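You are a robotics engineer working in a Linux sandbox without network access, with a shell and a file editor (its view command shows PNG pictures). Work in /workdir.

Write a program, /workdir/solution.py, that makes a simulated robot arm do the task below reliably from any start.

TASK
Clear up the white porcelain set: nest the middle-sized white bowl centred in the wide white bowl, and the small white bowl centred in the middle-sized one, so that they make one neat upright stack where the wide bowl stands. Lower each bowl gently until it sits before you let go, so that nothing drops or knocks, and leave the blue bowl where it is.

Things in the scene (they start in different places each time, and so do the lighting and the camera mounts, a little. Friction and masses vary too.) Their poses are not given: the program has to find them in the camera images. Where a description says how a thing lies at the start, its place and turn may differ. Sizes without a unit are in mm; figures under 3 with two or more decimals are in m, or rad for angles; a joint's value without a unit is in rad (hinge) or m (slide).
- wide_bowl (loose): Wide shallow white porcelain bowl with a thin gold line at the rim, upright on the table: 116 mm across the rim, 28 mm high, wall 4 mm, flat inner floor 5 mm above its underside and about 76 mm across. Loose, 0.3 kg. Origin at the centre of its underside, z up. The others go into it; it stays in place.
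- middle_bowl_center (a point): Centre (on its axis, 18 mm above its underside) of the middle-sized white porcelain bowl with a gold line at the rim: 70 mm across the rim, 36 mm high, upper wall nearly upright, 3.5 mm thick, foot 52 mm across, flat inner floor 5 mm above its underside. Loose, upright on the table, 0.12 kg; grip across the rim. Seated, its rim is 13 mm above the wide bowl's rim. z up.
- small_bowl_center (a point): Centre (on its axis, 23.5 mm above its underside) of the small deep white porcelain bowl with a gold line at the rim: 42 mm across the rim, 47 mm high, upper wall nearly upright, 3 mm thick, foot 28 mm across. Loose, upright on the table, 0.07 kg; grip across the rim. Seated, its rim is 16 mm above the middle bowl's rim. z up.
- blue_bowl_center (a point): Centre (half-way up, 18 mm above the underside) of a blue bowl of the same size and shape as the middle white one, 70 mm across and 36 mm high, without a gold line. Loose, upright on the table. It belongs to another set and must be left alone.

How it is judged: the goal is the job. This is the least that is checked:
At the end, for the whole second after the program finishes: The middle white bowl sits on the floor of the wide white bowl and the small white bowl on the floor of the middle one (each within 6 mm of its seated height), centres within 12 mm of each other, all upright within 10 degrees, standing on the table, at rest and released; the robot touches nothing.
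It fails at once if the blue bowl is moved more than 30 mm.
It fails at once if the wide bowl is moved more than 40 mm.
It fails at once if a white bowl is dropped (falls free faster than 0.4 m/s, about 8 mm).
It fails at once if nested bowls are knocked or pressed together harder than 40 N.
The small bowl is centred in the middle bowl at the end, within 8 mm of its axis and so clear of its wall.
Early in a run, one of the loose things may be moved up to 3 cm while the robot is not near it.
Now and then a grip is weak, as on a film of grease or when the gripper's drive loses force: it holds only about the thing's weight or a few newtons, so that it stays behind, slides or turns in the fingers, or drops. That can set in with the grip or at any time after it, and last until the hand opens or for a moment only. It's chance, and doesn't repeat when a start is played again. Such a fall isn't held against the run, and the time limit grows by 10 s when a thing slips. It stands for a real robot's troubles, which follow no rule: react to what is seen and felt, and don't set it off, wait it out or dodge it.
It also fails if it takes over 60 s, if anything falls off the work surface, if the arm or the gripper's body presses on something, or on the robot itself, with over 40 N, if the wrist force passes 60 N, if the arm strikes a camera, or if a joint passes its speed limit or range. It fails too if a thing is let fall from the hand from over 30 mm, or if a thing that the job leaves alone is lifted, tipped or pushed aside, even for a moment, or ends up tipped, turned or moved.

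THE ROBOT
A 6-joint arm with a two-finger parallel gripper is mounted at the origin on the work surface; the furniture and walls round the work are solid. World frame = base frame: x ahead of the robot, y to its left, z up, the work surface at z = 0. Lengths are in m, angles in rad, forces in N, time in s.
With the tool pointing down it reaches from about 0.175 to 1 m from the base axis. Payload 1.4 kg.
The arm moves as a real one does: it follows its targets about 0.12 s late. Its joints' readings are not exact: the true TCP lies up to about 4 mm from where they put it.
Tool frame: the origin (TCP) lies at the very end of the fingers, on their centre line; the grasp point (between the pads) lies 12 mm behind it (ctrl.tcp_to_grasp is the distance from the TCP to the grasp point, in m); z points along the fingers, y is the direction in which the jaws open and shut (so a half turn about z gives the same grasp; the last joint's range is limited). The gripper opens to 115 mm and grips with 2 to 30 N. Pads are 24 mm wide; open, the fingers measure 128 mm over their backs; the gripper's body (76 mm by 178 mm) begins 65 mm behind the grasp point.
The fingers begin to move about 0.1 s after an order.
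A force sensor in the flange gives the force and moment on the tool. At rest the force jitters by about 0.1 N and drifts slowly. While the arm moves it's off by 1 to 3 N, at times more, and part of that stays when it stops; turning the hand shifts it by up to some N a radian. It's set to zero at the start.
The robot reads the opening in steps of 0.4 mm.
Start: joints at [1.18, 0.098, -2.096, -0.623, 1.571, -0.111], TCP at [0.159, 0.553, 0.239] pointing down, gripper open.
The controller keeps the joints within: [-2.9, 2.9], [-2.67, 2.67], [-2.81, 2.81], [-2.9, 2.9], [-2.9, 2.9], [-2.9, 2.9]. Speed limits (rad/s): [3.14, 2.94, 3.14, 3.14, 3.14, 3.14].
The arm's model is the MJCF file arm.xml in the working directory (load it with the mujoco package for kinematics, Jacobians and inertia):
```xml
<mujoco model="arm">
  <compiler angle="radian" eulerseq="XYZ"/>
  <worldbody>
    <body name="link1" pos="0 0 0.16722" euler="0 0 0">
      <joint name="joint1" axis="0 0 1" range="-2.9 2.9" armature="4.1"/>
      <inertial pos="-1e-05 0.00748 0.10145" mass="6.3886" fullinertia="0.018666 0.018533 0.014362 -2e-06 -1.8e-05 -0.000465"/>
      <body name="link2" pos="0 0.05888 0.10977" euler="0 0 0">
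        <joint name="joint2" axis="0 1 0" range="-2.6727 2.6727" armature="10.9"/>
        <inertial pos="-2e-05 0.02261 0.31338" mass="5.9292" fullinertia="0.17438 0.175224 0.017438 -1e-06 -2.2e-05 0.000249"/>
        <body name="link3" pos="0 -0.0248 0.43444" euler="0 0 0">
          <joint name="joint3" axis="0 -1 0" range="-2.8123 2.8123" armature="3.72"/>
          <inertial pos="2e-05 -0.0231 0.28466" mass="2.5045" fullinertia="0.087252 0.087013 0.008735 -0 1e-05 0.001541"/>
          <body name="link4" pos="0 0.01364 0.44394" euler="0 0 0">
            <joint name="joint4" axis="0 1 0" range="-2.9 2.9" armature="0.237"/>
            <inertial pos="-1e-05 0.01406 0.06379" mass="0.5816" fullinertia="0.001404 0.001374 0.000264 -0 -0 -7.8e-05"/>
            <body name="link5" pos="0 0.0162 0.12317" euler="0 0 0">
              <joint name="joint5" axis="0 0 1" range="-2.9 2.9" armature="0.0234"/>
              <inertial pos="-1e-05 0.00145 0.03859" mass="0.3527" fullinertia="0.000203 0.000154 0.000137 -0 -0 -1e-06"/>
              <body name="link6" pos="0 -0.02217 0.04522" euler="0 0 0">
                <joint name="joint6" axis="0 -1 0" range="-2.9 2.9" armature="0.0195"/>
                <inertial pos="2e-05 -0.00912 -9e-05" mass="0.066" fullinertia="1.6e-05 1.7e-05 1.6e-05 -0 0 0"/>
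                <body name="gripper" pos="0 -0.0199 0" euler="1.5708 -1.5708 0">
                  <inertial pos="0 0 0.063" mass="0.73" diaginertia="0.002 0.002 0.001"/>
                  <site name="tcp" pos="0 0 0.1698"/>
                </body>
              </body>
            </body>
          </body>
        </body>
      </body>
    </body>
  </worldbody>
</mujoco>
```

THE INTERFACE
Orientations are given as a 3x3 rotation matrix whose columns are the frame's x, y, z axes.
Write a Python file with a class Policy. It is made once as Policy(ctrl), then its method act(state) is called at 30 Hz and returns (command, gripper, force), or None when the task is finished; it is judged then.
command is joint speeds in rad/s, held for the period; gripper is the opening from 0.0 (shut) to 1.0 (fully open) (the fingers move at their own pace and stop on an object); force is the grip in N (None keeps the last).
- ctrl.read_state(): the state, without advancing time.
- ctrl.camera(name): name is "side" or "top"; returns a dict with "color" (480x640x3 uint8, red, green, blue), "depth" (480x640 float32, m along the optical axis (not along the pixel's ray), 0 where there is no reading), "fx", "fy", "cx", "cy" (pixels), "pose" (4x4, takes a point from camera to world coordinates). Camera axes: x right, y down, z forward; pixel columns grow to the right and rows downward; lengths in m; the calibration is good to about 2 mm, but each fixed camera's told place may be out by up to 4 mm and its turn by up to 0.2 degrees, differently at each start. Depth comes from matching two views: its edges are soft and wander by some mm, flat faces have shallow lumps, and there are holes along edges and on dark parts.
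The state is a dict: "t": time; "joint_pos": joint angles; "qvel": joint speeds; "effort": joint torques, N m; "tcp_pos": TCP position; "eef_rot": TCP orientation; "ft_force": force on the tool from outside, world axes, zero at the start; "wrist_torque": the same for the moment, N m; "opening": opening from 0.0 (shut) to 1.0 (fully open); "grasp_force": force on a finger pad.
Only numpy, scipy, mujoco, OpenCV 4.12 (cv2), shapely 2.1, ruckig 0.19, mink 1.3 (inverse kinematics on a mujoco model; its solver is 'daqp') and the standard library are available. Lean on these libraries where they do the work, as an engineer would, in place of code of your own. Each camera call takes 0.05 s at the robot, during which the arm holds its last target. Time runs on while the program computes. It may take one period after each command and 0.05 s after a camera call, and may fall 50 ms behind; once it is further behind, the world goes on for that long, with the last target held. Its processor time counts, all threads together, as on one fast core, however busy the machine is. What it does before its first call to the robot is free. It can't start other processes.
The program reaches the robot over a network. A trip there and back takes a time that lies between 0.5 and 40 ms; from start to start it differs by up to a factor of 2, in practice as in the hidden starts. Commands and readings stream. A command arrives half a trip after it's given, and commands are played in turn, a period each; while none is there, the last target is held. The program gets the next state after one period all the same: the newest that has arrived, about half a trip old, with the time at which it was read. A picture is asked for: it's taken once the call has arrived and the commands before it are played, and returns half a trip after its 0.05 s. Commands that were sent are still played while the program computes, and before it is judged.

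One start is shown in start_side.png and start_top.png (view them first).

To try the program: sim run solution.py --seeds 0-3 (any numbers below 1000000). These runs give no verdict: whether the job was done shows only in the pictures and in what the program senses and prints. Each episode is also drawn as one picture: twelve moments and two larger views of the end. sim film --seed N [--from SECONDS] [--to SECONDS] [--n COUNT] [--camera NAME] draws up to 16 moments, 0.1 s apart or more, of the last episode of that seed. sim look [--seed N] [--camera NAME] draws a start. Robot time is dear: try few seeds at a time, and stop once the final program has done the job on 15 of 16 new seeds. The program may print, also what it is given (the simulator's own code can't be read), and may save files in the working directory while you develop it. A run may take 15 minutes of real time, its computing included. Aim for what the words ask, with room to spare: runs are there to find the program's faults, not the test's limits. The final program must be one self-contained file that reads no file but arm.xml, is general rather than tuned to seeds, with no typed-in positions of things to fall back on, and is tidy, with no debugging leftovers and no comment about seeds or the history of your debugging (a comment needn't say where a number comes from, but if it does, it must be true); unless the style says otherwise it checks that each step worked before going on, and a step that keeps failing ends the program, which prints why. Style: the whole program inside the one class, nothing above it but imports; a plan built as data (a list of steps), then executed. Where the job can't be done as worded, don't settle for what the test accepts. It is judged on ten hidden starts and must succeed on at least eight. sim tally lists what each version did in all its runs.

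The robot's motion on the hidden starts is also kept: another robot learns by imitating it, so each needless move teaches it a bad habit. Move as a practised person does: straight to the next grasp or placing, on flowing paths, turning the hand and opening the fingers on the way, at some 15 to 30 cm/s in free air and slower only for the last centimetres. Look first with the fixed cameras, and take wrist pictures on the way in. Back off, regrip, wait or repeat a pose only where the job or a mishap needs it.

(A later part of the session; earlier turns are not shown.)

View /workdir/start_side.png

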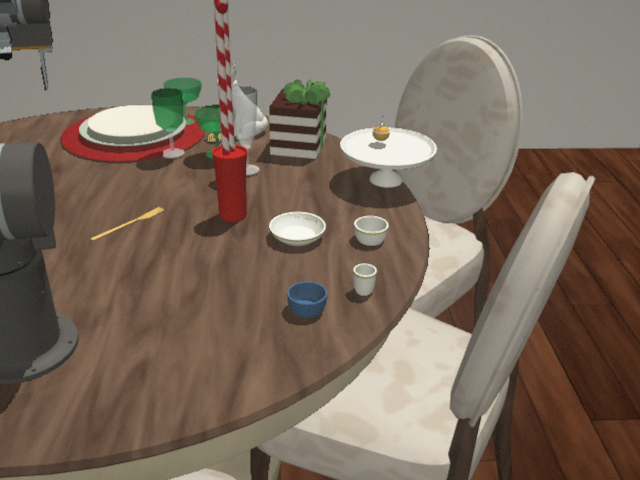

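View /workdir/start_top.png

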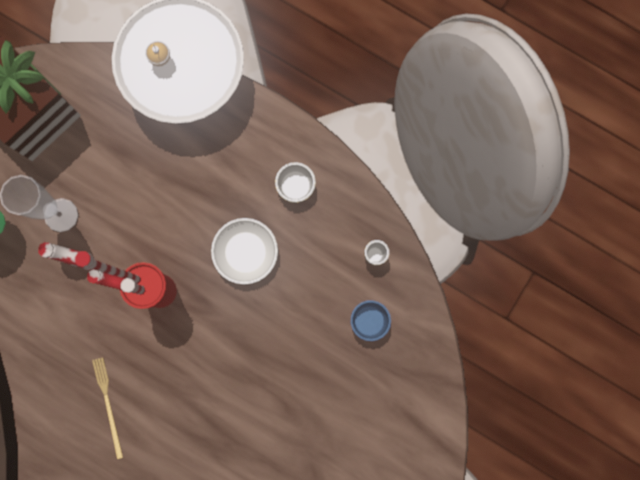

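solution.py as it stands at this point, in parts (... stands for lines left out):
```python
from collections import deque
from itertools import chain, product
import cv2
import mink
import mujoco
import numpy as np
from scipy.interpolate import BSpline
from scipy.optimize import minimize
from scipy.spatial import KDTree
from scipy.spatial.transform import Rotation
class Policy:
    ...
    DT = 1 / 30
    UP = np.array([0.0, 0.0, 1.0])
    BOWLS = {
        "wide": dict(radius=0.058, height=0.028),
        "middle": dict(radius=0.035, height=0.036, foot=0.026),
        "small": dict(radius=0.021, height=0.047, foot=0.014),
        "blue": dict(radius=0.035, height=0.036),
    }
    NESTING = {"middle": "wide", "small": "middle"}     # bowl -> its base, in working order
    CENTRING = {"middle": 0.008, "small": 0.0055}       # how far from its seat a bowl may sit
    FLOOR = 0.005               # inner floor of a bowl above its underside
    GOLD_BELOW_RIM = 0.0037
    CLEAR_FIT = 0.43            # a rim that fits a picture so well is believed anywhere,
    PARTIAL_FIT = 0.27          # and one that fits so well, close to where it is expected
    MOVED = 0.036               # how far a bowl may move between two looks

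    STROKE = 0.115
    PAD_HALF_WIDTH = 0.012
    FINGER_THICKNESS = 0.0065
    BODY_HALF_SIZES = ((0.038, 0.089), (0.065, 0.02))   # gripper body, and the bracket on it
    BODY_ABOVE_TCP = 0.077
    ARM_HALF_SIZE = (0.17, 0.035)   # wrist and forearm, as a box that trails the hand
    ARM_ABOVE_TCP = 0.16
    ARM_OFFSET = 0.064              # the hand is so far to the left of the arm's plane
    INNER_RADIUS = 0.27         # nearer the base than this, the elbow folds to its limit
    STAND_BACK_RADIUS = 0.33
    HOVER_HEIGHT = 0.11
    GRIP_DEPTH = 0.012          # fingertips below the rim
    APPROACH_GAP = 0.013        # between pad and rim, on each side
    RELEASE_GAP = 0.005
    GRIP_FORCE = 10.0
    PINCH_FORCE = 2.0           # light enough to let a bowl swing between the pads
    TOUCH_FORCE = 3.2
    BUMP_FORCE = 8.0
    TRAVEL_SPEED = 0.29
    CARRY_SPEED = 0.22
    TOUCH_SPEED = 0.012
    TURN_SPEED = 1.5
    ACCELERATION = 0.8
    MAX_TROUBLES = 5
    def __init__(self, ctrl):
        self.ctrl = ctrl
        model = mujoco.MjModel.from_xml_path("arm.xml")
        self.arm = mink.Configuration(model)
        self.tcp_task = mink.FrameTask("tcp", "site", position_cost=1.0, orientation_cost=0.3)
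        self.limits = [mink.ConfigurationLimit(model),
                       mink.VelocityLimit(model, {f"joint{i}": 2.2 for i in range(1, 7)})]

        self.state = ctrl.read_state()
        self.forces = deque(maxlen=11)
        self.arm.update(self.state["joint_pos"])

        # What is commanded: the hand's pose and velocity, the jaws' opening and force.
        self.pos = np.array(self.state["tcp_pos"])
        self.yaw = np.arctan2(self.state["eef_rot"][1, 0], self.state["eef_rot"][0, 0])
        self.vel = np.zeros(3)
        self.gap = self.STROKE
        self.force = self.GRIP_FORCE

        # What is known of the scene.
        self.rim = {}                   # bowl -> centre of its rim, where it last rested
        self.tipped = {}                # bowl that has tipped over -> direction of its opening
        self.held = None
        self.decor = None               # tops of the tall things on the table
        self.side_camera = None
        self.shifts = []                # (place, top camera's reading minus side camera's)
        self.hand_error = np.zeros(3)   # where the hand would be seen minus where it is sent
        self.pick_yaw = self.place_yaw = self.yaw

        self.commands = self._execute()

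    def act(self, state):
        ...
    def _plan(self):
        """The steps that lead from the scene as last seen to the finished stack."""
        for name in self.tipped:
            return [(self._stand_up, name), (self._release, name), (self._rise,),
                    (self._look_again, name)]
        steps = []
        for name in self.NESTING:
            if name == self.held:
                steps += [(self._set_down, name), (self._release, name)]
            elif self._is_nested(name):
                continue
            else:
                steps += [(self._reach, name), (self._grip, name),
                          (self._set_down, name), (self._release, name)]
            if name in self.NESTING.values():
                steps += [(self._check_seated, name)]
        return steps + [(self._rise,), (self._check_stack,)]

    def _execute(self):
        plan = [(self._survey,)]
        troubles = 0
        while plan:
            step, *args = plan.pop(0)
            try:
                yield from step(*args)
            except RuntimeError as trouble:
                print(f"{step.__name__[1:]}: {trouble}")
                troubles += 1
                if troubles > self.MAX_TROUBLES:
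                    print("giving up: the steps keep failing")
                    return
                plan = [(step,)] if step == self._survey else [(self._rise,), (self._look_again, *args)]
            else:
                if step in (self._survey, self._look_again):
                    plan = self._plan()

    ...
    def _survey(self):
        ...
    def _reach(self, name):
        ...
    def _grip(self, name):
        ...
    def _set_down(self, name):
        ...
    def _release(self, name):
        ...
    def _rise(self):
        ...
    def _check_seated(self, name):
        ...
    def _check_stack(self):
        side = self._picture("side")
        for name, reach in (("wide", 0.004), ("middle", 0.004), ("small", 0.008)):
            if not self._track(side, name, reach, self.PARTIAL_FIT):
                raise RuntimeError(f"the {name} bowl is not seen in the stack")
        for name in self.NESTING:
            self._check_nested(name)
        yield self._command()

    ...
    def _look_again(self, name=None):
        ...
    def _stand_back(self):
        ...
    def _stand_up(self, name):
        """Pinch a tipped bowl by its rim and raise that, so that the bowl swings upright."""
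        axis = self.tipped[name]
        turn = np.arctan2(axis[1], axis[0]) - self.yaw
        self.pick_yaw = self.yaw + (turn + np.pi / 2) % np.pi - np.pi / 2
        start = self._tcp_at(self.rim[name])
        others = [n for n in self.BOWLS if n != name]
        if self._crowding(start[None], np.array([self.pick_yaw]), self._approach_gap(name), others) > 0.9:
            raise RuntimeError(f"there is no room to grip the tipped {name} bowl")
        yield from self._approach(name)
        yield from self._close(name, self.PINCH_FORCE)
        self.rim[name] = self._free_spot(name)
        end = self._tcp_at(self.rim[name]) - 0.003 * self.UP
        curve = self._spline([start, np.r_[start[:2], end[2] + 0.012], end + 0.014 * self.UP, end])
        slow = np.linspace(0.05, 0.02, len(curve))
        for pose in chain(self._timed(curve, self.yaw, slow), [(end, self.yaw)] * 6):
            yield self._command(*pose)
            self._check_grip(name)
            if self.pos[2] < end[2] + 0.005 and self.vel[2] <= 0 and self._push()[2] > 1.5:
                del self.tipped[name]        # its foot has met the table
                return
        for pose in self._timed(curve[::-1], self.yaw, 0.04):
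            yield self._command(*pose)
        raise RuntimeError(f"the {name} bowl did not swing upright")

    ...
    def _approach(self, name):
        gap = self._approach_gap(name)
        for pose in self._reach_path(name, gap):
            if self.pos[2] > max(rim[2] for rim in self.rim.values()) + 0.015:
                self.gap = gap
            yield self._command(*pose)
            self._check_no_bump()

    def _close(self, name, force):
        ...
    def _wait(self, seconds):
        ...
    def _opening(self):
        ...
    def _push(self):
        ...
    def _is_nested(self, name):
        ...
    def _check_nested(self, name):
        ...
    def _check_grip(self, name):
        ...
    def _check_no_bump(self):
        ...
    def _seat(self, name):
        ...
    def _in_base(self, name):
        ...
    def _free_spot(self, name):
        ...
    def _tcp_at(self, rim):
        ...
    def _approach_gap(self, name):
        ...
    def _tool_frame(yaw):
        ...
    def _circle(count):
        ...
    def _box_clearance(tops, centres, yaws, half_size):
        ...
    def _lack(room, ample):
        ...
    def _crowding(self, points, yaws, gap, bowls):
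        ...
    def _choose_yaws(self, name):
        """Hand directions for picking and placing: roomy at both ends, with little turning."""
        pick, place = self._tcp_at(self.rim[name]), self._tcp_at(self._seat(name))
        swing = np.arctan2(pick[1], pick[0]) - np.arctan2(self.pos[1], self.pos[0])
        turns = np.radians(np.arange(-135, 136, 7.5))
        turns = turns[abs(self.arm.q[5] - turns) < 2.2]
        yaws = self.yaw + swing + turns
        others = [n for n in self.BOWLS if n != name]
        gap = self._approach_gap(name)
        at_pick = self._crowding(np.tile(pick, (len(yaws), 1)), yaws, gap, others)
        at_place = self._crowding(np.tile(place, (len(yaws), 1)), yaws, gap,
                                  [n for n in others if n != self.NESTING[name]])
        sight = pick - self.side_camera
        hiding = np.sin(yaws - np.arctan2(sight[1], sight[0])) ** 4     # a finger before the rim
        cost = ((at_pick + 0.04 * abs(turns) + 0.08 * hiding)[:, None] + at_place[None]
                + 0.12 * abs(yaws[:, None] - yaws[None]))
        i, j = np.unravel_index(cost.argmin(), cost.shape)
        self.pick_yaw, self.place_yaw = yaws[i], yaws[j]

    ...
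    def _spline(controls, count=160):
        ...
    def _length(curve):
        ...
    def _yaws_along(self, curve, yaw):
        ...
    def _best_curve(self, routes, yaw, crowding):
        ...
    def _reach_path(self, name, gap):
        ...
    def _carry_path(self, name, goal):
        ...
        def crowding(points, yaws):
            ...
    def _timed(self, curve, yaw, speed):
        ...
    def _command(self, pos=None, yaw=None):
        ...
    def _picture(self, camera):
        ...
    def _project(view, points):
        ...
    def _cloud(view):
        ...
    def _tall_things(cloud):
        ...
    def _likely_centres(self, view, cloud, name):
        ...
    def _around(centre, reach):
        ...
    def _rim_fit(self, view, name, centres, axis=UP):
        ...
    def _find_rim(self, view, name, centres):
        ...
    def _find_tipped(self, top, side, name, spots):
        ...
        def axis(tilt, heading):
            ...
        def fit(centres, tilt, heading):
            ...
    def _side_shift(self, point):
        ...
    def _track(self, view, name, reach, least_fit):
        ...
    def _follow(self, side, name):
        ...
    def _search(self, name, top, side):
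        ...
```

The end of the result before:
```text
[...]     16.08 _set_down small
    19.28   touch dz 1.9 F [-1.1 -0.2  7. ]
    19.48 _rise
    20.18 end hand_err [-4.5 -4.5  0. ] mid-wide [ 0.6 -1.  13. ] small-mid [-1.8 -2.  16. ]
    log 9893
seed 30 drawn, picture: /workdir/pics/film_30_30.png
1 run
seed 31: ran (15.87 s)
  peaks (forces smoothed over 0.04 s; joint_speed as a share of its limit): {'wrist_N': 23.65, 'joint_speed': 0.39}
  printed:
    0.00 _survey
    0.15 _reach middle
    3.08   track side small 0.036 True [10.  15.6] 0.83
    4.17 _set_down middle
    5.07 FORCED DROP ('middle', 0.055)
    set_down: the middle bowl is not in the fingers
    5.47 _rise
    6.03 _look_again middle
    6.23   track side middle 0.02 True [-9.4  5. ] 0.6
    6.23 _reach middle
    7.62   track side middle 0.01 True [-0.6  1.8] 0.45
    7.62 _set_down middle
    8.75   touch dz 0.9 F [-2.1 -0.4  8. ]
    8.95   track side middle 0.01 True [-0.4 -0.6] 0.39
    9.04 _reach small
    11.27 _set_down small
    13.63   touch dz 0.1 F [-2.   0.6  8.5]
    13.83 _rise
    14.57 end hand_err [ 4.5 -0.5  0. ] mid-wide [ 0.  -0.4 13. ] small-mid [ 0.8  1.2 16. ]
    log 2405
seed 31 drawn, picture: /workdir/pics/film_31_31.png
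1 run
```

```bash
cd /workdir; python - <<'E'
import pickle,numpy as np
np.set_printoptions(precision=1,suppress=True)
d=pickle.load(open('drops/middle_0.055_31_0.pkl','rb'))
for st,pos,yaw,gap,c in d['log']:
    if np.linalg.norm(st['ft_force'])>8.5: print(round(st['t'],2),st['tcp_pos']*1000,pos*1000,st['ft_force'],round(st['opening']*115,1),round(st['grasp_force'],1))
E
```

```text
5.5 [543.8  13.7  69. ] [542.1  17.5  56.7] [-0.1 -2.2 12. ] 55.5 6.4
5.53 [547.1  13.5  67.7] [542.1  17.7  58.9] [ 5.2 -9.3 35.4] 50.5 16.0
5.57 [549.4  14.6  65.9] [542.1  17.8  62. ] [ 4.4 -4.9 13.5] 45.2 5.3
8.78 [543.3  17.2  29.9] [542.3  17.3  30.2] [-1.8 -2.8  7.9] 69.4 10.0
```

```bash
cd /workdir; cat > off7.py <<'E'
exec(open('off5.py').read().split('R={}')[0])
seen=set()
for f in sorted(glob.glob('logs/*')+glob.glob('drops/*')):
    d=pickle.load(open(f,'rb'));V=[x[1] for x in d['pics']];k=V[0]['pose'][0,3]
    if k in seen: continue
    seen.add(k);p=Policy(C(d['log'][0][0],V[:2]));next(p._survey());v=V[0]
    c=cv2.blur(v['color'].astype(float),(3,3));w=(c[...,0]-c[...,2])/(c[...,0]+c[...,2]+1);cl=p._cloud(v);t=w[::2,::2][abs(cl[...,2])<.01]
    o=[]
    for n in p.rim: u=p._project(v,p.rim[n]).astype(int);o.append(w[u[1],u[0]])
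    print(np.array(o).round(2),np.percentile(t,[5,50]).round(2),len(p._likely_centres(v,cl,'wide')),len(p.shifts))
E
python off7.py
```

```text
[ 0.    0.    0.   -0.21] [0.18 0.19] 2771 3
[-0.   -0.    0.02 -0.21] [0.17 0.18] 2852 3
[ 0.01  0.01  0.01 -0.21] [0.14 0.17] 2876 3
[ 0.02  0.02  0.01 -0.24] [0.15 0.17] 2948 3
[ 0.02  0.02  0.03 -0.23] [0.14 0.17] 3003 3
[ 0.02  0.03  0.03 -0.24] [0.17 0.18] 2907 3
[ 0.01  0.01  0.01 -0.22] [0.17 0.18] 2779 3
[ 0.01  0.01  0.01 -0.24] [0.15 0.17] 2930 3
[ 0.03  0.04  0.04 -0.18] [0.09 0.18] 2860 3
[ 0.03  0.02  0.01 -0.22] [0.17 0.19] 2855 3
[ 0.01  0.01  0.01 -0.21] [0.16 0.17] 2890 3
[ 0.04  0.05  0.05 -0.24] [0.18 0.19] 2710 3
[ 0.    0.01 -0.   -0.21] [0.16 0.19] 2888 3
[ 0.03  0.03  0.03 -0.21] [0.19 0.2 ] 2893 3
[ 0.02  0.01  0.02 -0.21] [0.17 0.18] 2800 3
[ 0.    0.    0.   -0.24] [0.16 0.18] 3030 3
[ 0.01  0.01  0.01 -0.22] [0.17 0.18] 2966 3
[ 0.01  0.01  0.02 -0.21] [0.17 0.19] 2850 3
[ 0.01  0.01  0.01 -0.21] [0.15 0.17] 2782 3
[-0.01 -0.01 -0.01 -0.2 ] [0.19 0.2 ] 2714 3
[ 0.03  0.03  0.04 -0.21] [0.18 0.19] 2725 3
[-0.   -0.   -0.   -0.21] [0.17 0.19] 2773 3
```

```bash
cd /workdir; python - <<'E'
s=open('solution.py').read()
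def rep(a,b):
    global s
    assert s.count(a)==1,a
    s=s.replace(a,b)
rep('{"middle": 0.008, "small": 0.0055}  ','{"middle": 0.0065, "small": 0.005}  ')
rep("- turns) < 2.2]","- turns) < 2.0]")
rep('''        turn = np.arctan2(axis[1], axis[0]) - self.yaw
        self.pick_yaw = self.yaw + (turn + np.pi / 2) % np.pi - np.pi / 2
''','''        turns = (np.arctan2(axis[1], axis[0]) - self.yaw) % np.pi - np.array([0, np.pi])
        self.pick_yaw = self.yaw + turns[(abs(turns) + abs(self.arm.q[5] - turns)).argmin()]
''')
rep('''        for name in self.NESTING:
            self._check_nested(name)
        yield''','''        for name, base in self.NESTING.items():
            self._check_nested(name)
            off = 1000 * np.linalg.norm(self.rim[name] - self._seat(name))
            print(f"the {name} bowl sits {off:.1f} mm from the centre of the {base} one")
        yield''')
rep('''        for name in self.tipped:
            return [''','''        if self.tipped:
            name = next(iter(self.tipped))
            return [''')
rep('''                plan = [(step,)] if step == self._survey else [(self._rise,), (self._look_again, *args)]
''','''                if step == self._survey:
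                    plan = [(self._survey,)]
                else:
                    plan = [(self._rise,), (self._look_again, *args)]
''')
rep('''        if self._crowding(start[None], np.array([self.pick_yaw]), self._approach_gap(name), others) > 0.9:''','''        gap = self._approach_gap(name)
        if self._crowding(start[None], np.array([self.pick_yaw]), gap, others)[0] > 0.9:''')
rep('''        self.pick_yaw = self.place_yaw = self.yaw

''','''
        self.pick_yaw = self.place_yaw = self.yaw
''')
open('solution.py','w').write(s)
E
awk 'length>105{print FILENAME":"FNR": "length}' solution.py; cat solution.py | sed -n 1,330p
```

```bash
cd /workdir; sed -n '330,$p' solution.py
```

```text
solution.py:515: 106
solution.py:626: 106
solution.py:662: 106
from collections import deque
from itertools import chain, product

import cv2
import mink
import mujoco
import numpy as np
from scipy.interpolate import BSpline
from scipy.optimize import minimize
from scipy.spatial import KDTree
from scipy.spatial.transform import Rotation


class Policy:
    """Nests the middle and the small white bowl in the wide one.

    A bowl's place is the centre of its rim, as the top camera sees it. The side camera, which
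    can look in under the hand, is tied to the top one at the first look.

    The plan is a list of steps. Each step is a generator of commands and raises RuntimeError if
    its check fails, whereupon the robot looks again and plans anew from what it sees.
    """

    DT = 1 / 30
    UP = np.array([0.0, 0.0, 1.0])

    BOWLS = {
        "wide": dict(radius=0.058, height=0.028),
        "middle": dict(radius=0.035, height=0.036, foot=0.026),
        "small": dict(radius=0.021, height=0.047, foot=0.014),
        "blue": dict(radius=0.035, height=0.036),
    }
    NESTING = {"middle": "wide", "small": "middle"}     # bowl -> its base, in working order
    CENTRING = {"middle": 0.0065, "small": 0.005}       # how far from its seat a bowl may sit
    FLOOR = 0.005               # inner floor of a bowl above its underside
    GOLD_BELOW_RIM = 0.0037
    CLEAR_FIT = 0.43            # a rim that fits a picture so well is believed anywhere,
    PARTIAL_FIT = 0.27          # and one that fits so well, close to where it is expected
    MOVED = 0.036               # how far a bowl may move between two looks

    STROKE = 0.115
    PAD_HALF_WIDTH = 0.012
    FINGER_THICKNESS = 0.0065
    BODY_HALF_SIZES = ((0.038, 0.089), (0.065, 0.02))   # gripper body, and the bracket on it
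    BODY_ABOVE_TCP = 0.077
    ARM_HALF_SIZE = (0.17, 0.035)   # wrist and forearm, as a box that trails the hand
    ARM_ABOVE_TCP = 0.16
    ARM_OFFSET = 0.064              # the hand is so far to the left of the arm's plane
    INNER_RADIUS = 0.27         # nearer the base than this, the elbow folds to its limit
    STAND_BACK_RADIUS = 0.33
    HOVER_HEIGHT = 0.11

    GRIP_DEPTH = 0.012          # fingertips below the rim
    APPROACH_GAP = 0.013        # between pad and rim, on each side
    RELEASE_GAP = 0.005
    GRIP_FORCE = 10.0
    PINCH_FORCE = 2.0           # light enough to let a bowl swing between the pads
    TOUCH_FORCE = 3.2
    BUMP_FORCE = 8.0

    TRAVEL_SPEED = 0.29
    CARRY_SPEED = 0.22
    TOUCH_SPEED = 0.012
    TURN_SPEED = 1.5
    ACCELERATION = 0.8
    MAX_TROUBLES = 5

    def __init__(self, ctrl):
        self.ctrl = ctrl
        model = mujoco.MjModel.from_xml_path("arm.xml")
        self.arm = mink.Configuration(model)
        self.tcp_task = mink.FrameTask("tcp", "site", position_cost=1.0, orientation_cost=0.3)
        self.limits = [mink.ConfigurationLimit(model),
                       mink.VelocityLimit(model, {f"joint{i}": 2.2 for i in range(1, 7)})]

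        self.state = ctrl.read_state()
        self.forces = deque(maxlen=11)
        self.arm.update(self.state["joint_pos"])

        # What is commanded: the hand's pose and velocity, the jaws' opening and force.
        self.pos = np.array(self.state["tcp_pos"])
        self.yaw = np.arctan2(self.state["eef_rot"][1, 0], self.state["eef_rot"][0, 0])
        self.vel = np.zeros(3)
        self.gap = self.STROKE
        self.force = self.GRIP_FORCE

        # What is known of the scene.
        self.rim = {}                   # bowl -> centre of its rim, where it last rested
        self.tipped = {}                # bowl that has tipped over -> direction of its opening
        self.held = None
        self.decor = None               # tops of the tall things on the table
        self.side_camera = None
        self.shifts = []                # (place, top camera's reading minus side camera's)
        self.hand_error = np.zeros(3)   # where the hand would be seen minus where it is sent

        self.pick_yaw = self.place_yaw = self.yaw
        self.commands = self._execute()

    def act(self, state):
        self.state = state
        self.forces.append(np.array(state["ft_force"]))
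        return next(self.commands, None)

    # ---------------------------------------------------------------- plan

    def _plan(self):
        """The steps that lead from the scene as last seen to the finished stack."""
        if self.tipped:
            name = next(iter(self.tipped))
            return [(self._stand_up, name), (self._release, name), (self._rise,),
                    (self._look_again, name)]
        steps = []
        for name in self.NESTING:
            if name == self.held:
                steps += [(self._set_down, name), (self._release, name)]
            elif self._is_nested(name):
                continue
            else:
                steps += [(self._reach, name), (self._grip, name),
                          (self._set_down, name), (self._release, name)]
            if name in self.NESTING.values():
                steps += [(self._check_seated, name)]
        return steps + [(self._rise,), (self._check_stack,)]

    def _execute(self):
        plan = [(self._survey,)]
        troubles = 0
        while plan:
            step, *args = plan.pop(0)
            try:
                yield from step(*args)
            except RuntimeError as trouble:
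                print(f"{step.__name__[1:]}: {trouble}")
                troubles += 1
                if troubles > self.MAX_TROUBLES:
                    print("giving up: the steps keep failing")
                    return
                if step == self._survey:
                    plan = [(self._survey,)]
                else:
                    plan = [(self._rise,), (self._look_again, *args)]
            else:
                if step in (self._survey, self._look_again):
                    plan = self._plan()

    # ---------------------------------------------------------------- steps

    def _survey(self):
        """First look: the four bowls in both cameras, and whatever the hand must avoid."""
        top, side = self._picture("top"), self._picture("side")
        cloud = self._cloud(top)
        self.shifts = []
        for name in self.BOWLS:
            rim, fit = self._find_rim(top, name, self._likely_centres(top, cloud, name))
            if fit < self.CLEAR_FIT:
                raise RuntimeError(f"the {name} bowl is not in sight")
            self.rim[name] = rim
            seen, fit = self._find_rim(side, name, self._around(rim, 0.02))
            if fit > self.CLEAR_FIT and name != "blue":
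                self.shifts.append((rim, rim - seen))
        if not self.shifts:
            raise RuntimeError("the side camera sees no white bowl")
        # Both cameras are a little off. The side one is trusted less along its line of sight.
        shift = self._side_shift(self.rim["middle"])
        across = side["pose"][:3, 0] * (1, 1, 0)
        self.hand_error = 0.2 * shift + 0.3 * across * (across @ shift)
        self.side_camera = side["pose"][:3, 3]
        self.decor = self._tall_things(cloud)
        yield self._command()

    def _reach(self, name):
        """Bring the open fingers down round the rim, with a last look on the way in."""
        self._choose_yaws(name)
        for command in self._approach(name):
            yield command
            if self.vel[2] < 0 and np.linalg.norm(self.pos - self._tcp_at(self.rim[name])) < 0.07:
                break
        before = dict(self.rim)
        side = self._picture("side")
        for other in self.BOWLS:
            if other != name:
                self._track(side, other, self.MOVED, self.CLEAR_FIT)
        if not (self._follow(side, name) or self._track(side, name, 0.004, self.PARTIAL_FIT)):
            raise RuntimeError(f"the {name} bowl is not where it was")
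        if any(np.linalg.norm(self.rim[n] - before[n]) > 0.008 for n in before):
            self._choose_yaws(name)
        yield from self._approach(name)

    def _grip(self, name):
        """Close on the rim. How far the fingers shift the bowl shows how far the hand was off."""
        yield from self._close(name, self.GRIP_FORCE)
        before, side = self.rim[name], self._picture("side")
        self._track(side, name, 0.01, self.PARTIAL_FIT)
        if self.NESTING[name] == "wide":
            self._follow(side, "wide")
            self._track(side, "small", self.MOVED, self.CLEAR_FIT)
        jaws = self._tool_frame(self.yaw)[:, 1]
        self.hand_error = self.hand_error + jaws * (jaws @ (self.rim[name] - before))
        self.held = name

    def _set_down(self, name):
        """Carry the bowl over its base and lower it until it sits."""
        goal = self._tcp_at(self._seat(name))
        for pose in self._carry_path(name, goal):
            yield self._command(*pose)
            if np.linalg.norm((self.state["tcp_pos"] - goal)[:2]) < 0.01:
                self.rim[name] = self._seat(name)
            self._check_grip(name)
            # A bowl that has slid down in the fingers touches early, by up to the grip's depth.
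            if self.vel[2] < 0 and self.state["tcp_pos"][2] - goal[2] < self.GRIP_DEPTH:
                if self._push()[2] > self.TOUCH_FORCE:
                    break
            else:
                self._check_no_bump()
        yield self._command(np.r_[self.pos[:2], self.state["tcp_pos"][2] + 0.0003], self.yaw)

    def _release(self, name):
        self.held = None
        self.gap = 2 * (self.BOWLS[name]["radius"] + self.RELEASE_GAP)
        for _ in range(30):
            yield self._command()
            if self._opening() > self.gap - self.RELEASE_GAP:
                return
        raise RuntimeError("the fingers did not open")

    def _rise(self):
        """Go straight up, clear of the bowls. A bowl that is not properly held stays behind."""
        if self.held is None and self.gap == 0.0:
            self.gap = min(self._opening() + 2 * self.RELEASE_GAP, self.STROKE)
            if self.state["grasp_force"] > 0.1:
                yield from self._wait(0.25)
        if self.pos[2] < self.HOVER_HEIGHT - 0.005:
            drift = self.pos + 0.1 * self.vel * (1, 1, 0) + 0.002 * self.UP
            curve = self._spline([self.pos, drift, np.r_[drift[:2], self.HOVER_HEIGHT]])
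            for pose in self._timed(curve, self.yaw, self.CARRY_SPEED):
                yield self._command(*pose)

    def _check_seated(self, name):
        """See exactly where a bowl has come to sit, before the next one is put into it."""
        if not self._track(self._picture("side"), name, 0.01, self.PARTIAL_FIT):
            raise RuntimeError(f"the {name} bowl is not seen in its seat")
        self._check_nested(name)
        yield self._command()

    def _check_stack(self):
        side = self._picture("side")
        for name, reach in (("wide", 0.004), ("middle", 0.004), ("small", 0.008)):
            if not self._track(side, name, reach, self.PARTIAL_FIT):
                raise RuntimeError(f"the {name} bowl is not seen in the stack")
        for name, base in self.NESTING.items():
            self._check_nested(name)
            off = 1000 * np.linalg.norm(self.rim[name] - self._seat(name))
            print(f"the {name} bowl sits {off:.1f} mm from the centre of the {base} one")
        yield self._command()

    # ---------------------------------------------------------------- steps after a mishap

    def _look_again(self, name=None):
        """Find the bowls anew. A glance will do if the one in question has stayed in its place."""
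        yield from self._wait(0.2)
        side = self._picture("side")
        loose = [n for n in self.BOWLS if n != self.held]
        clear = [n for n in loose if self._track(side, n, 0.02, self.CLEAR_FIT)]
        if name in clear and "wide" in clear and not self.tipped:
            return
        yield from self._stand_back()
        top, side = self._picture("top"), self._picture("side")
        self.tipped = {}
        for other in loose:
            self._search(other, top, side)

    def _stand_back(self):
        """Take the hand out of both cameras' way."""
        bearing = min(np.arctan2(self.pos[1], self.pos[0]), 0.0) - 0.2
        goal = np.r_[self.STAND_BACK_RADIUS * np.array([np.cos(bearing), np.sin(bearing)]), 0.15]
        if np.linalg.norm(self.pos[:2]) > self.STAND_BACK_RADIUS + 0.01:
            curve = self._best_curve([([self.pos], [goal])], self.yaw,
                                     lambda p, y: self._crowding(p, y, self.gap, self.BOWLS))
            for pose in self._timed(curve, self.yaw, self.TRAVEL_SPEED):
                yield self._command(*pose)
        yield from self._wait(0.2)

    def _stand_up(self, name):
        """Pinch a tipped bowl by its rim and raise that, so that the bowl swings upright."""
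        axis = self.tipped[name]
        turns = (np.arctan2(axis[1], axis[0]) - self.yaw) % np.pi - np.array([0, np.pi])
        self.pick_yaw = self.yaw + turns[(abs(turns) + abs(self.arm.q[5] - turns)).argmin()]
        start = self._tcp_at(self.rim[name])
        others = [n for n in self.BOWLS if n != name]
        gap = self._approach_gap(name)
        if self._crowding(start[None], np.array([self.pick_yaw]), gap, others)[0] > 0.9:
            raise RuntimeError(f"there is no room to grip the tipped {name} bowl")
        yield from self._approach(name)
        yield from self._close(name, self.PINCH_FORCE)
        self.rim[name] = self._free_spot(name)
        end = self._tcp_at(self.rim[name]) - 0.003 * self.UP
        curve = self._spline([start, np.r_[start[:2], end[2] + 0.012], end + 0.014 * self.UP, end])
        slow = np.linspace(0.05, 0.02, len(curve))
        for pose in chain(self._timed(curve, self.yaw, slow), [(end, self.yaw)] * 6):
            yield self._command(*pose)
            self._check_grip(name)
            if self.pos[2] < end[2] + 0.005 and self.vel[2] <= 0 and self._push()[2] > 1.5:
                del self.tipped[name]        # its foot has met the table
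                return
        for pose in self._timed(curve[::-1], self.yaw, 0.04):
            yield self._command(*pose)
        raise RuntimeError(f"the {name} bowl did not swing upright")

    # ---------------------------------------------------------------- parts of steps, and checks

    def _approach(self, name):
        gap = self._approach_gap(name)
        for pose in self._reach_path(name, gap):
            if self.pos[2] > max(rim[2] for rim in self.rim.values()) + 0.015:
                self.gap = gap
            yield self._command(*pose)
            self._check_no_bump()

    def _close(self, name, force):
        yield self._command()
        self.gap, self.force = 0.0, force
        width = 2 * self.BOWLS[name]["radius"]
        for _ in range(24):
            yield self._command()
            if self.state["grasp_force"] > 0.6 * force and self._opening() < width + 0.002:
                return self._check_grip(name)
        raise RuntimeError(f"no firm grip on the {name} bowl")

    def _wait(self, seconds):
        for _ in range(round(seconds / self.DT)):
```

```text
        for _ in range(round(seconds / self.DT)):
            yield self._command()

    def _opening(self):
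        return self.state["opening"] * self.STROKE

    def _push(self):
        """The force that has come on lately, which leaves out the sensor's drift."""
        return self.forces[-1] - np.median(self.forces, axis=0)

    def _is_nested(self, name):
        return np.linalg.norm(self.rim[name] - self._seat(name)) < self.CENTRING[name]

    def _check_nested(self, name):
        if not self._is_nested(name):
            raise RuntimeError(f"the {name} bowl is not centred in the {self.NESTING[name]} one")

    def _check_grip(self, name):
        if self._opening() < 2 * self.BOWLS[name]["radius"] - 0.005:
            self.held = None
            raise RuntimeError(f"the {name} bowl is not in the fingers")

    def _check_no_bump(self):
        if np.linalg.norm(self._push()) > self.BUMP_FORCE:
            self.pos, self.vel = np.array(self.state["tcp_pos"]), np.zeros(3)
            self.forces.clear()
            raise RuntimeError("the hand met something")

    # ---------------------------------------------------------------- geometry

    def _seat(self, name):
        """Where a bowl's rim is when it sits centred in its base."""
        base = self.NESTING[name]
        rise = self.FLOOR + self.BOWLS[name]["height"] - self.BOWLS[base]["height"]
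        return self.rim[base] + rise * self.UP

    def _in_base(self, name):
        base = self.NESTING[name]
        return np.linalg.norm((self.rim[name] - self.rim[base])[:2]) < self.BOWLS[base]["radius"]

    def _free_spot(self, name):
        """Where a tipped bowl's rim can be once it stands: near by, and clear of the others."""
        bowl = self.BOWLS[name]
        belly = np.r_[(self.rim[name] - bowl["height"] / 2 * self.tipped[name])[:2], bowl["height"]]
        spots = self._around(belly, 0.05)
        cost = np.linalg.norm(spots - belly, axis=1)
        for other in set(self.BOWLS) - {name}:
            room = (np.linalg.norm((spots - self.rim[other])[:, :2], axis=1)
                    - bowl["radius"] - self.BOWLS[other]["radius"])
            cost += self._lack(room, 0.025)
        return spots[cost.argmin()]

    def _tcp_at(self, rim):
        """Where to send the TCP to have this rim centre between the pads."""
        return rim - self.GRIP_DEPTH * self.UP - self.hand_error

    def _approach_gap(self, name):
        spare = self.APPROACH_GAP / 2 if self._in_base(name) else self.APPROACH_GAP
        return 2 * (self.BOWLS[name]["radius"] + spare)

    @staticmethod
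    def _tool_frame(yaw):
        return Rotation.from_euler("xz", [np.pi, yaw]).as_matrix()

    @staticmethod
    def _circle(count):
        turn = np.linspace(0, 2 * np.pi, count, endpoint=False)
        return np.c_[np.cos(turn), np.sin(turn), np.zeros(count)]

    @staticmethod
    def _box_clearance(tops, centres, yaws, half_size):
        """Distance from upright boxes, given by their undersides, to columns with these tops."""
        dx, dy, dz = np.moveaxis(tops[None] - centres[:, None], 2, 0)
        cos, sin = np.cos(yaws)[:, None], np.sin(yaws)[:, None]
        outside = np.maximum([abs(cos * dx + sin * dy) - half_size[0],
                              abs(cos * dy - sin * dx) - half_size[1], -dz], 0)
        return np.sqrt((outside ** 2).sum(axis=0).min(axis=1, initial=1.0))

    @staticmethod
    def _lack(room, ample):
        return np.maximum(1 - room / ample, 0) ** 2

    def _crowding(self, points, yaws, gap, bowls):
        """For each hand pose, 0 if it has ample room, rising to 1 or more if it touches."""
        near = KDTree(points[:, :2]).query(self.decor[:, :2])[0] < 0.15
        rims = [self.rim[n] + self.BOWLS[n]["radius"] * self._circle(24) for n in bowls]
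        fingers = self._box_clearance(np.vstack([self.decor[near], *rims]), points, yaws,
                                      (self.PAD_HALF_WIDTH, gap / 2 + self.FINGER_THICKNESS))
        body = np.min([self._box_clearance(self.decor[near], points + self.BODY_ABOVE_TCP * self.UP,
                                           yaws, size) for size in self.BODY_HALF_SIZES], axis=0)
        radius = np.linalg.norm(points[:, :2], axis=1)
        plane = np.arctan2(points[:, 1], points[:, 0]) - self.ARM_OFFSET / radius
        behind = points - self.ARM_HALF_SIZE[0] * np.c_[np.cos(plane), np.sin(plane), 0 * plane]
        arm = self._box_clearance(self.decor[self.decor[:, 2] > self.ARM_ABOVE_TCP],
                                  behind + self.ARM_ABOVE_TCP * self.UP, plane, self.ARM_HALF_SIZE)
        return (self._lack(fingers, 0.025) + self._lack(body, 0.055) + 2 * self._lack(arm, 0.03)
                + self._lack(radius - self.INNER_RADIUS, 0.06))

    def _choose_yaws(self, name):
        """Hand directions for picking and placing: roomy at both ends, with little turning."""
        pick, place = self._tcp_at(self.rim[name]), self._tcp_at(self._seat(name))
        swing = np.arctan2(pick[1], pick[0]) - np.arctan2(self.pos[1], self.pos[0])
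        turns = np.radians(np.arange(-135, 136, 7.5))
        turns = turns[abs(self.arm.q[5] - turns) < 2.0]
        yaws = self.yaw + swing + turns
        others = [n for n in self.BOWLS if n != name]
        gap = self._approach_gap(name)
        at_pick = self._crowding(np.tile(pick, (len(yaws), 1)), yaws, gap, others)
        at_place = self._crowding(np.tile(place, (len(yaws), 1)), yaws, gap,
                                  [n for n in others if n != self.NESTING[name]])
        sight = pick - self.side_camera
        hiding = np.sin(yaws - np.arctan2(sight[1], sight[0])) ** 4     # a finger before the rim
        cost = ((at_pick + 0.04 * abs(turns) + 0.08 * hiding)[:, None] + at_place[None]
                + 0.12 * abs(yaws[:, None] - yaws[None]))
        i, j = np.unravel_index(cost.argmin(), cost.shape)
        self.pick_yaw, self.place_yaw = yaws[i], yaws[j]

    # ---------------------------------------------------------------- paths

    @staticmethod
    def _spline(controls, count=160):
        """Points, evenly spaced, on a smooth curve that rounds the corners of a polygon."""
        knots = np.r_[0, 0, np.linspace(0, 1, len(controls) - 1), 1, 1]
        fine = BSpline(knots, np.array(controls), 2)(np.linspace(0, 1, 3 * count))
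        along = np.r_[0, np.cumsum(np.linalg.norm(np.diff(fine, axis=0), axis=1))]
        even = np.linspace(0, along[-1], count)
        return np.column_stack([np.interp(even, along, axis) for axis in fine.T])

    @staticmethod
    def _length(curve):
        return np.linalg.norm(np.diff(curve, axis=0), axis=1).sum()

    def _yaws_along(self, curve, yaw):
        """The hand turns smoothly, and has finished before the final descent."""
        share = np.linspace(0, 1, len(curve)) / max(0.5, 1 - 0.04 / self._length(curve))
        share = np.minimum(share, 1)
        return self.yaw + (yaw - self.yaw) * share ** 2 * (3 - 2 * share)

    def _best_curve(self, routes, yaw, crowding):
        """The shortest roomy curve along one of these routes, bowed sideways if need be.

        A route is a pair of lists: the control points at its head and those at its tail.
        """
        best, best_cost = None, np.inf
        for bow, share, (head, tail) in product(sorted(range(-7, 8), key=abs), (0.5, 0.75), routes):
            chord = tail[0] - head[-1]
            via = head[-1] + share * chord + 0.1 * bow * np.cross(chord, self.UP)
            curve = self._spline(head + [via] + tail, 40)
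            cost = self._length(curve)
            if cost < best_cost:
                cost += 10 * cost * (crowding(curve, self._yaws_along(curve, yaw)) ** 2).mean()
            if cost < best_cost:
                best, best_cost = head + [via] + tail, cost
        return self._spline(best)

    def _reach_path(self, name, gap):
        goal = self._tcp_at(self.rim[name])
        others = [n for n in self.BOWLS if n != name     # but for those the hand rises out of
                  and np.linalg.norm((self.rim[n] - self.pos)[:2]) > self.BOWLS[n]["radius"]]
        if self.vel[2] < -0.02:     # already on the way down: bend the rest towards the goal
            curve = self._spline([self.pos, self.pos + 0.05 * self.vel, goal + 0.04 * self.UP,
                                  goal + 0.015 * self.UP, goal])
        else:
            cruise_z = max(goal[2] + 0.08, max(rim[2] for rim in self.rim.values()) + 0.045)
            head = [self.pos]
            if self.pos[2] < cruise_z - 0.02:
                head += [self.pos + 0.005 * self.UP, np.r_[self.pos[:2], cruise_z]]
            tail = [np.r_[goal[:2], min(cruise_z, head[-1][2])], goal + 0.005 * self.UP, goal]
            curve = self._best_curve([(head, tail)], self.pick_yaw,
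                                     lambda p, y: self._crowding(p, y, gap, others))
        left = np.linspace(self._length(curve), 0, len(curve))
        return self._timed(curve, self.pick_yaw, np.minimum(self.TRAVEL_SPEED, 0.04 + 3.5 * left))

    def _carry_path(self, name, goal):
        """A low arc that ends a little below the goal, round the blue bowl rather than over it."""
        bowl, base = self.BOWLS[name], self.NESTING[name]
        beside = [n for n in self.BOWLS if n not in (name, base, "wide")]

        def crowding(points, yaws):
            total = self._crowding(points, yaws, 2 * bowl["radius"], beside)
            underside = points[:, 2] + self.GRIP_DEPTH - bowl["height"]
            for other in beside:
                apart = (np.linalg.norm(points[:, :2] - self.rim[other][:2], axis=1)
                         - bowl["radius"] - self.BOWLS[other]["radius"])
                room = np.hypot(np.maximum(apart, 0), np.maximum(underside - self.rim[other][2], 0))
                total += 2 * self._lack(room, 0.025) + (0.4 if other == "blue" else 0.1) * (apart < 0.005)
            return total

        if self._in_base(name) and self.pos[2] < goal[2] + 0.01:
            lifts = [0.012]
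        else:
            lifts = self.BOWLS[base]["height"] - self.FLOOR + np.array([0.022, 0.05])
        routes = [([self.pos, np.r_[self.pos[:2], goal[2] + lift]],
                   [goal + lift * self.UP, goal + 0.1 * lift * self.UP, goal - 0.004 * self.UP])
                  for lift in lifts]
        curve = self._best_curve(routes, self.place_yaw, crowding)
        left = np.maximum(np.linspace(self._length(curve), 0, len(curve)) - 0.007, 0)
        return self._timed(curve, self.place_yaw,
                           np.minimum(self.CARRY_SPEED, self.TOUCH_SPEED + 4.0 * left))

    def _timed(self, curve, yaw, speed):
        """One (position, yaw) per period, starting at the present speed and ending at rest."""
        along = np.linspace(0, self._length(curve), len(curve))
        yaws = self._yaws_along(curve, yaw)
        heading = np.gradient(curve, along, axis=0)
        bend = np.linalg.norm(np.gradient(heading, along, axis=0), axis=1)
        limit = np.minimum(speed, np.sqrt(1.5 * self.ACCELERATION / (bend + 1e-6)))
        limit = np.minimum(limit, self.TURN_SPEED / (abs(np.gradient(yaws, along)) + 1e-6))
        limit[0], limit[-1] = max(self.vel @ heading[0], 0.0), 0.0
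        reachable = limit ** 2 + 2 * self.ACCELERATION * abs(along[:, None] - along)
        speeds = np.sqrt(reachable.min(axis=1))
        times = np.r_[0, np.cumsum(2 * np.diff(along) / (speeds[1:] + speeds[:-1]))]
        ticks = np.arange(self.DT, times[-1] + 2 * self.DT, self.DT)
        points = np.column_stack([np.interp(ticks, times, axis) for axis in curve.T])
        return zip(points, np.interp(ticks, times, yaws))

    def _command(self, pos=None, yaw=None):
        """The command that takes the arm's target to this pose in one period, or holds it."""
        pos, yaw = (self.pos, self.yaw) if pos is None else (pos, yaw)
        self.vel, self.pos, self.yaw = (pos - self.pos) / self.DT, pos, yaw
        rotation = mink.SO3.from_matrix(self._tool_frame(yaw))
        self.tcp_task.set_target(mink.SE3.from_rotation_and_translation(rotation, pos))
        speeds = mink.solve_ik(self.arm, [self.tcp_task], self.DT, "daqp", damping=1e-6,
                               limits=self.limits)
        self.arm.integrate_inplace(speeds, self.DT)
        return speeds, self.gap / self.STROKE, self.force

    # ---------------------------------------------------------------- vision

    def _picture(self, camera):
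        """A camera's view, with maps of whiteness and blueness, which shadows hardly change."""
        view = dict(self.ctrl.camera(camera), name=camera)
        color = view["color"].astype(np.float32)
        tone = color[..., 2] / (color[..., 0] + 20)
        view["white"] = np.maximum(np.minimum(tone, 2 - tone), 0.4)
        view["blue"] = np.clip(tone, 1.0, 1.2)
        return view

    @staticmethod
    def _project(view, points):
        local = (points - view["pose"][:3, 3]) @ view["pose"][:3, :3]
        return local[..., :2] / local[..., 2:] * (view["fx"], view["fy"]) + (view["cx"], view["cy"])

    @staticmethod
    def _cloud(view):
        """World points of every second pixel; NaN where there is no depth."""
        depth = np.where(view["depth"] > 0, view["depth"], np.nan)[::2, ::2]
        v, u = 2 * np.indices(depth.shape)
        rays = np.dstack([(u - view["cx"]) / view["fx"], (v - view["cy"]) / view["fy"], np.ones_like(u)])
        return (rays * depth[..., None]) @ view["pose"][:3, :3].T + view["pose"][:3, 3]

    @staticmethod
    def _tall_things(cloud):
        """The highest point in each 15 mm cell, of whatever stands higher than the bowls."""
        height = np.nan_to_num(cloud[..., 2], nan=-1.0)
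        _, patch, stats, _ = cv2.connectedComponentsWithStats(np.uint8(height > 0.065))
        speck = stats[patch, cv2.CC_STAT_AREA] < 30
        overhead = np.isin(patch, patch[height > 0.75])     # hangs above the whole arm
        points = cloud[(patch > 0) & ~speck & ~overhead]
        points = points[np.argsort(-points[:, 2])]
        cells = np.round(points[:, :2] / 0.015) @ (1000, 1)
        return points[np.unique(cells, return_index=True)[1]]

    def _likely_centres(self, view, cloud, name):
        """Rim centres over every spot, low on the table, that has the bowl's colour."""
        red, _, blue = np.moveaxis(view["color"][::2, ::2].astype(float), 2, 0)
        warmth = (red - blue) / (red + blue + 1)
        coloured = warmth < -0.1 if name == "blue" else abs(warmth) < 0.1
        spots = cloud[coloured & (cloud[..., 2] > -0.015) & (cloud[..., 2] < 0.06)]
        spots[:, 2] = self.BOWLS[name]["height"]
        return spots

    @staticmethod
    def _around(centre, reach):
        """A level disc of points, 2 mm apart."""
        count = int(np.ceil(reach / 0.002))
        steps = 0.002 * np.arange(-count, count + 1)
        offsets = np.stack(np.meshgrid(steps, steps, [0.0]), axis=-1).reshape(-1, 3)
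        return centre + offsets[np.linalg.norm(offsets, axis=1) < reach + 1e-6]

    def _rim_fit(self, view, name, centres, axis=UP):
        """How well a rim at each centre fits the picture, from 0 to 1.

        Where the outer wall faces the camera the gold line must show, and elsewhere the outline.
        """
        radial = Rotation.align_vectors([axis], [self.UP])[0].apply(self._circle(40))
        middle = centres.mean(axis=0)
        sight = view["pose"][:3, 3] - middle
        facing = radial @ sight / np.linalg.norm(sight) > 0.3
        ring = self.BOWLS[name]["radius"] * radial - np.outer(facing, self.GOLD_BELOW_RIM * axis)
        tangent = (self._project(view, middle + ring + 0.001 * np.cross(axis, radial))
                   - self._project(view, middle + ring))
        normal = tangent[:, ::-1] * (-1, 1) / np.linalg.norm(tangent, axis=1, keepdims=True)
        normal *= np.where(facing, 1.8, 1.2)[:, None]
        pixels = self._project(view, centres[:, None] + ring)
        image = view["blue" if name == "blue" else "white"]
        inner, line, outer = (cv2.remap(image, np.float32(pixels + side * normal), None, cv2.INTER_LINEAR)
                              for side in (-1, 0, 1))
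        contrast = np.where(facing, (inner + outer) / 2 - line - abs(inner - outer) / 4, inner - outer)
        if name == "blue":
            contrast = contrast[:, ~facing]
        return np.tanh(np.maximum(contrast, 0) / 0.2).mean(axis=1)

    def _find_rim(self, view, name, centres):
        """The upright rim's centre near the best of these guesses, and how well it fits."""
        if not len(centres):
            return None, 0.0
        for scale in (0.4, 0.1, 0.0):
            fit = self._rim_fit(view, name, centres)
            centre = centres[fit.argmax()]
            centres = centre + scale * self._around(np.zeros(3), 0.008)
        return centre, fit.max()

    def _find_tipped(self, top, side, name, spots):
        """Fit, rim centre and axis of a bowl that lies or leans over one of these spots."""
        bowl = self.BOWLS[name]
        shift = self._side_shift(spots.mean(axis=0))

        def axis(tilt, heading):
            return Rotation.from_euler("yz", [tilt, heading]).apply(self.UP)

        def fit(centres, tilt, heading):
            return (self._rim_fit(top, name, centres, axis(tilt, heading))
                    + self._rim_fit(side, name, centres - shift, axis(tilt, heading))) / 2

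        guesses = []
        for tilt, heading in product(np.radians([30, 45, 60, 73]), np.radians(np.arange(0, 360, 15))):
            centres = spots + bowl["height"] / 2 * axis(tilt, heading)
            centres[:, 2] = bowl["height"] * np.cos(tilt) + bowl["foot"] * np.sin(tilt)
            fits = fit(centres, tilt, heading)
            guesses.append((fits.max(), np.r_[centres[fits.argmax()], tilt, heading]))
        steps = np.vstack([np.zeros(5), np.diag([0.003, 0.003, 0.003, 0.1, 0.1])])
        best = min((minimize(lambda pose: -fit(pose[None, :3], *pose[3:])[0], guess, method="Nelder-Mead",
                             options=dict(initial_simplex=guess + steps, maxfev=150))
                    for _, guess in sorted(guesses, key=lambda guess: -guess[0])[:4]),
                   key=lambda result: result.fun)
        return -best.fun, best.x[:3], axis(*best.x[3:])

    def _side_shift(self, point):
        """Top camera's reading minus the side camera's, from the bowls first seen near there."""
        places, shifts = np.moveaxis(np.array(self.shifts), 1, 0)
        weights = 1 / (((places - point)[:, :2] ** 2).sum(axis=1) + 0.03 ** 2)
        return weights @ shifts / weights.sum()

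    def _track(self, view, name, reach, least_fit):
        """Follow a bowl that may have moved this far. Returns whether it shows."""
        shift = self._side_shift(self.rim[name]) if view["name"] == "side" else np.zeros(3)
        seen, fit = self._find_rim(view, name, self._around(self.rim[name] - shift, reach))
        if fit > least_fit:
            self.rim[name] = seen + shift
        return fit > least_fit

    def _follow(self, side, name):
        """Follow a bowl that may have been moved, from above if it is hidden from the side."""
        return (self._track(side, name, self.MOVED, self.CLEAR_FIT)
                or self._track(self._picture("top"), name, self.MOVED, self.CLEAR_FIT))

    def _search(self, name, top, side):
        """Find a bowl that stands on the table, sits in its base, or has tipped over beside it."""
        spots = self._likely_centres(top, self._cloud(top), name)
        rim, fit = self._find_rim(top, name, spots)
        options, least_fit = [(fit, rim, None)], self.CLEAR_FIT
        if name in self.NESTING and rim is not None:
            _, side_fit = self._find_rim(side, name, self._around(rim - self._side_shift(rim), 0.002))
            seat = self._seat(name)
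            shift = self._side_shift(seat)
            room = self.BOWLS[self.NESTING[name]]["radius"] - self.BOWLS[name]["radius"]
            seated, seated_fit = self._find_rim(side, name, self._around(seat - shift, room))
            options = [(min(fit, side_fit), rim, None), (seated_fit, seated + shift, None)]
            if name == "middle" and self._is_nested(name):
                least_fit = self.PARTIAL_FIT        # the small bowl may be in it and hide its rim
            elif max(option[0] for option in options) < self.CLEAR_FIT:
                from_stack = np.linalg.norm((spots - self.rim["wide"])[:, :2], axis=1)
                from_decor = KDTree(self.decor[:, :2]).query(spots[:, :2])[0]
                spots = spots[(from_stack > self.BOWLS["wide"]["radius"]) & (from_decor > 0.04)]
                if len(spots):
                    options.append(self._find_tipped(top, side, name, spots))
        fit, rim, axis = max(options, key=lambda option: option[0])
        if fit < least_fit:
            raise RuntimeError(f"the {name} bowl is not seen anywhere it could be picked up from")
        self.rim[name] = rim
        if axis is not None:
            self.tipped[name] = axis
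```

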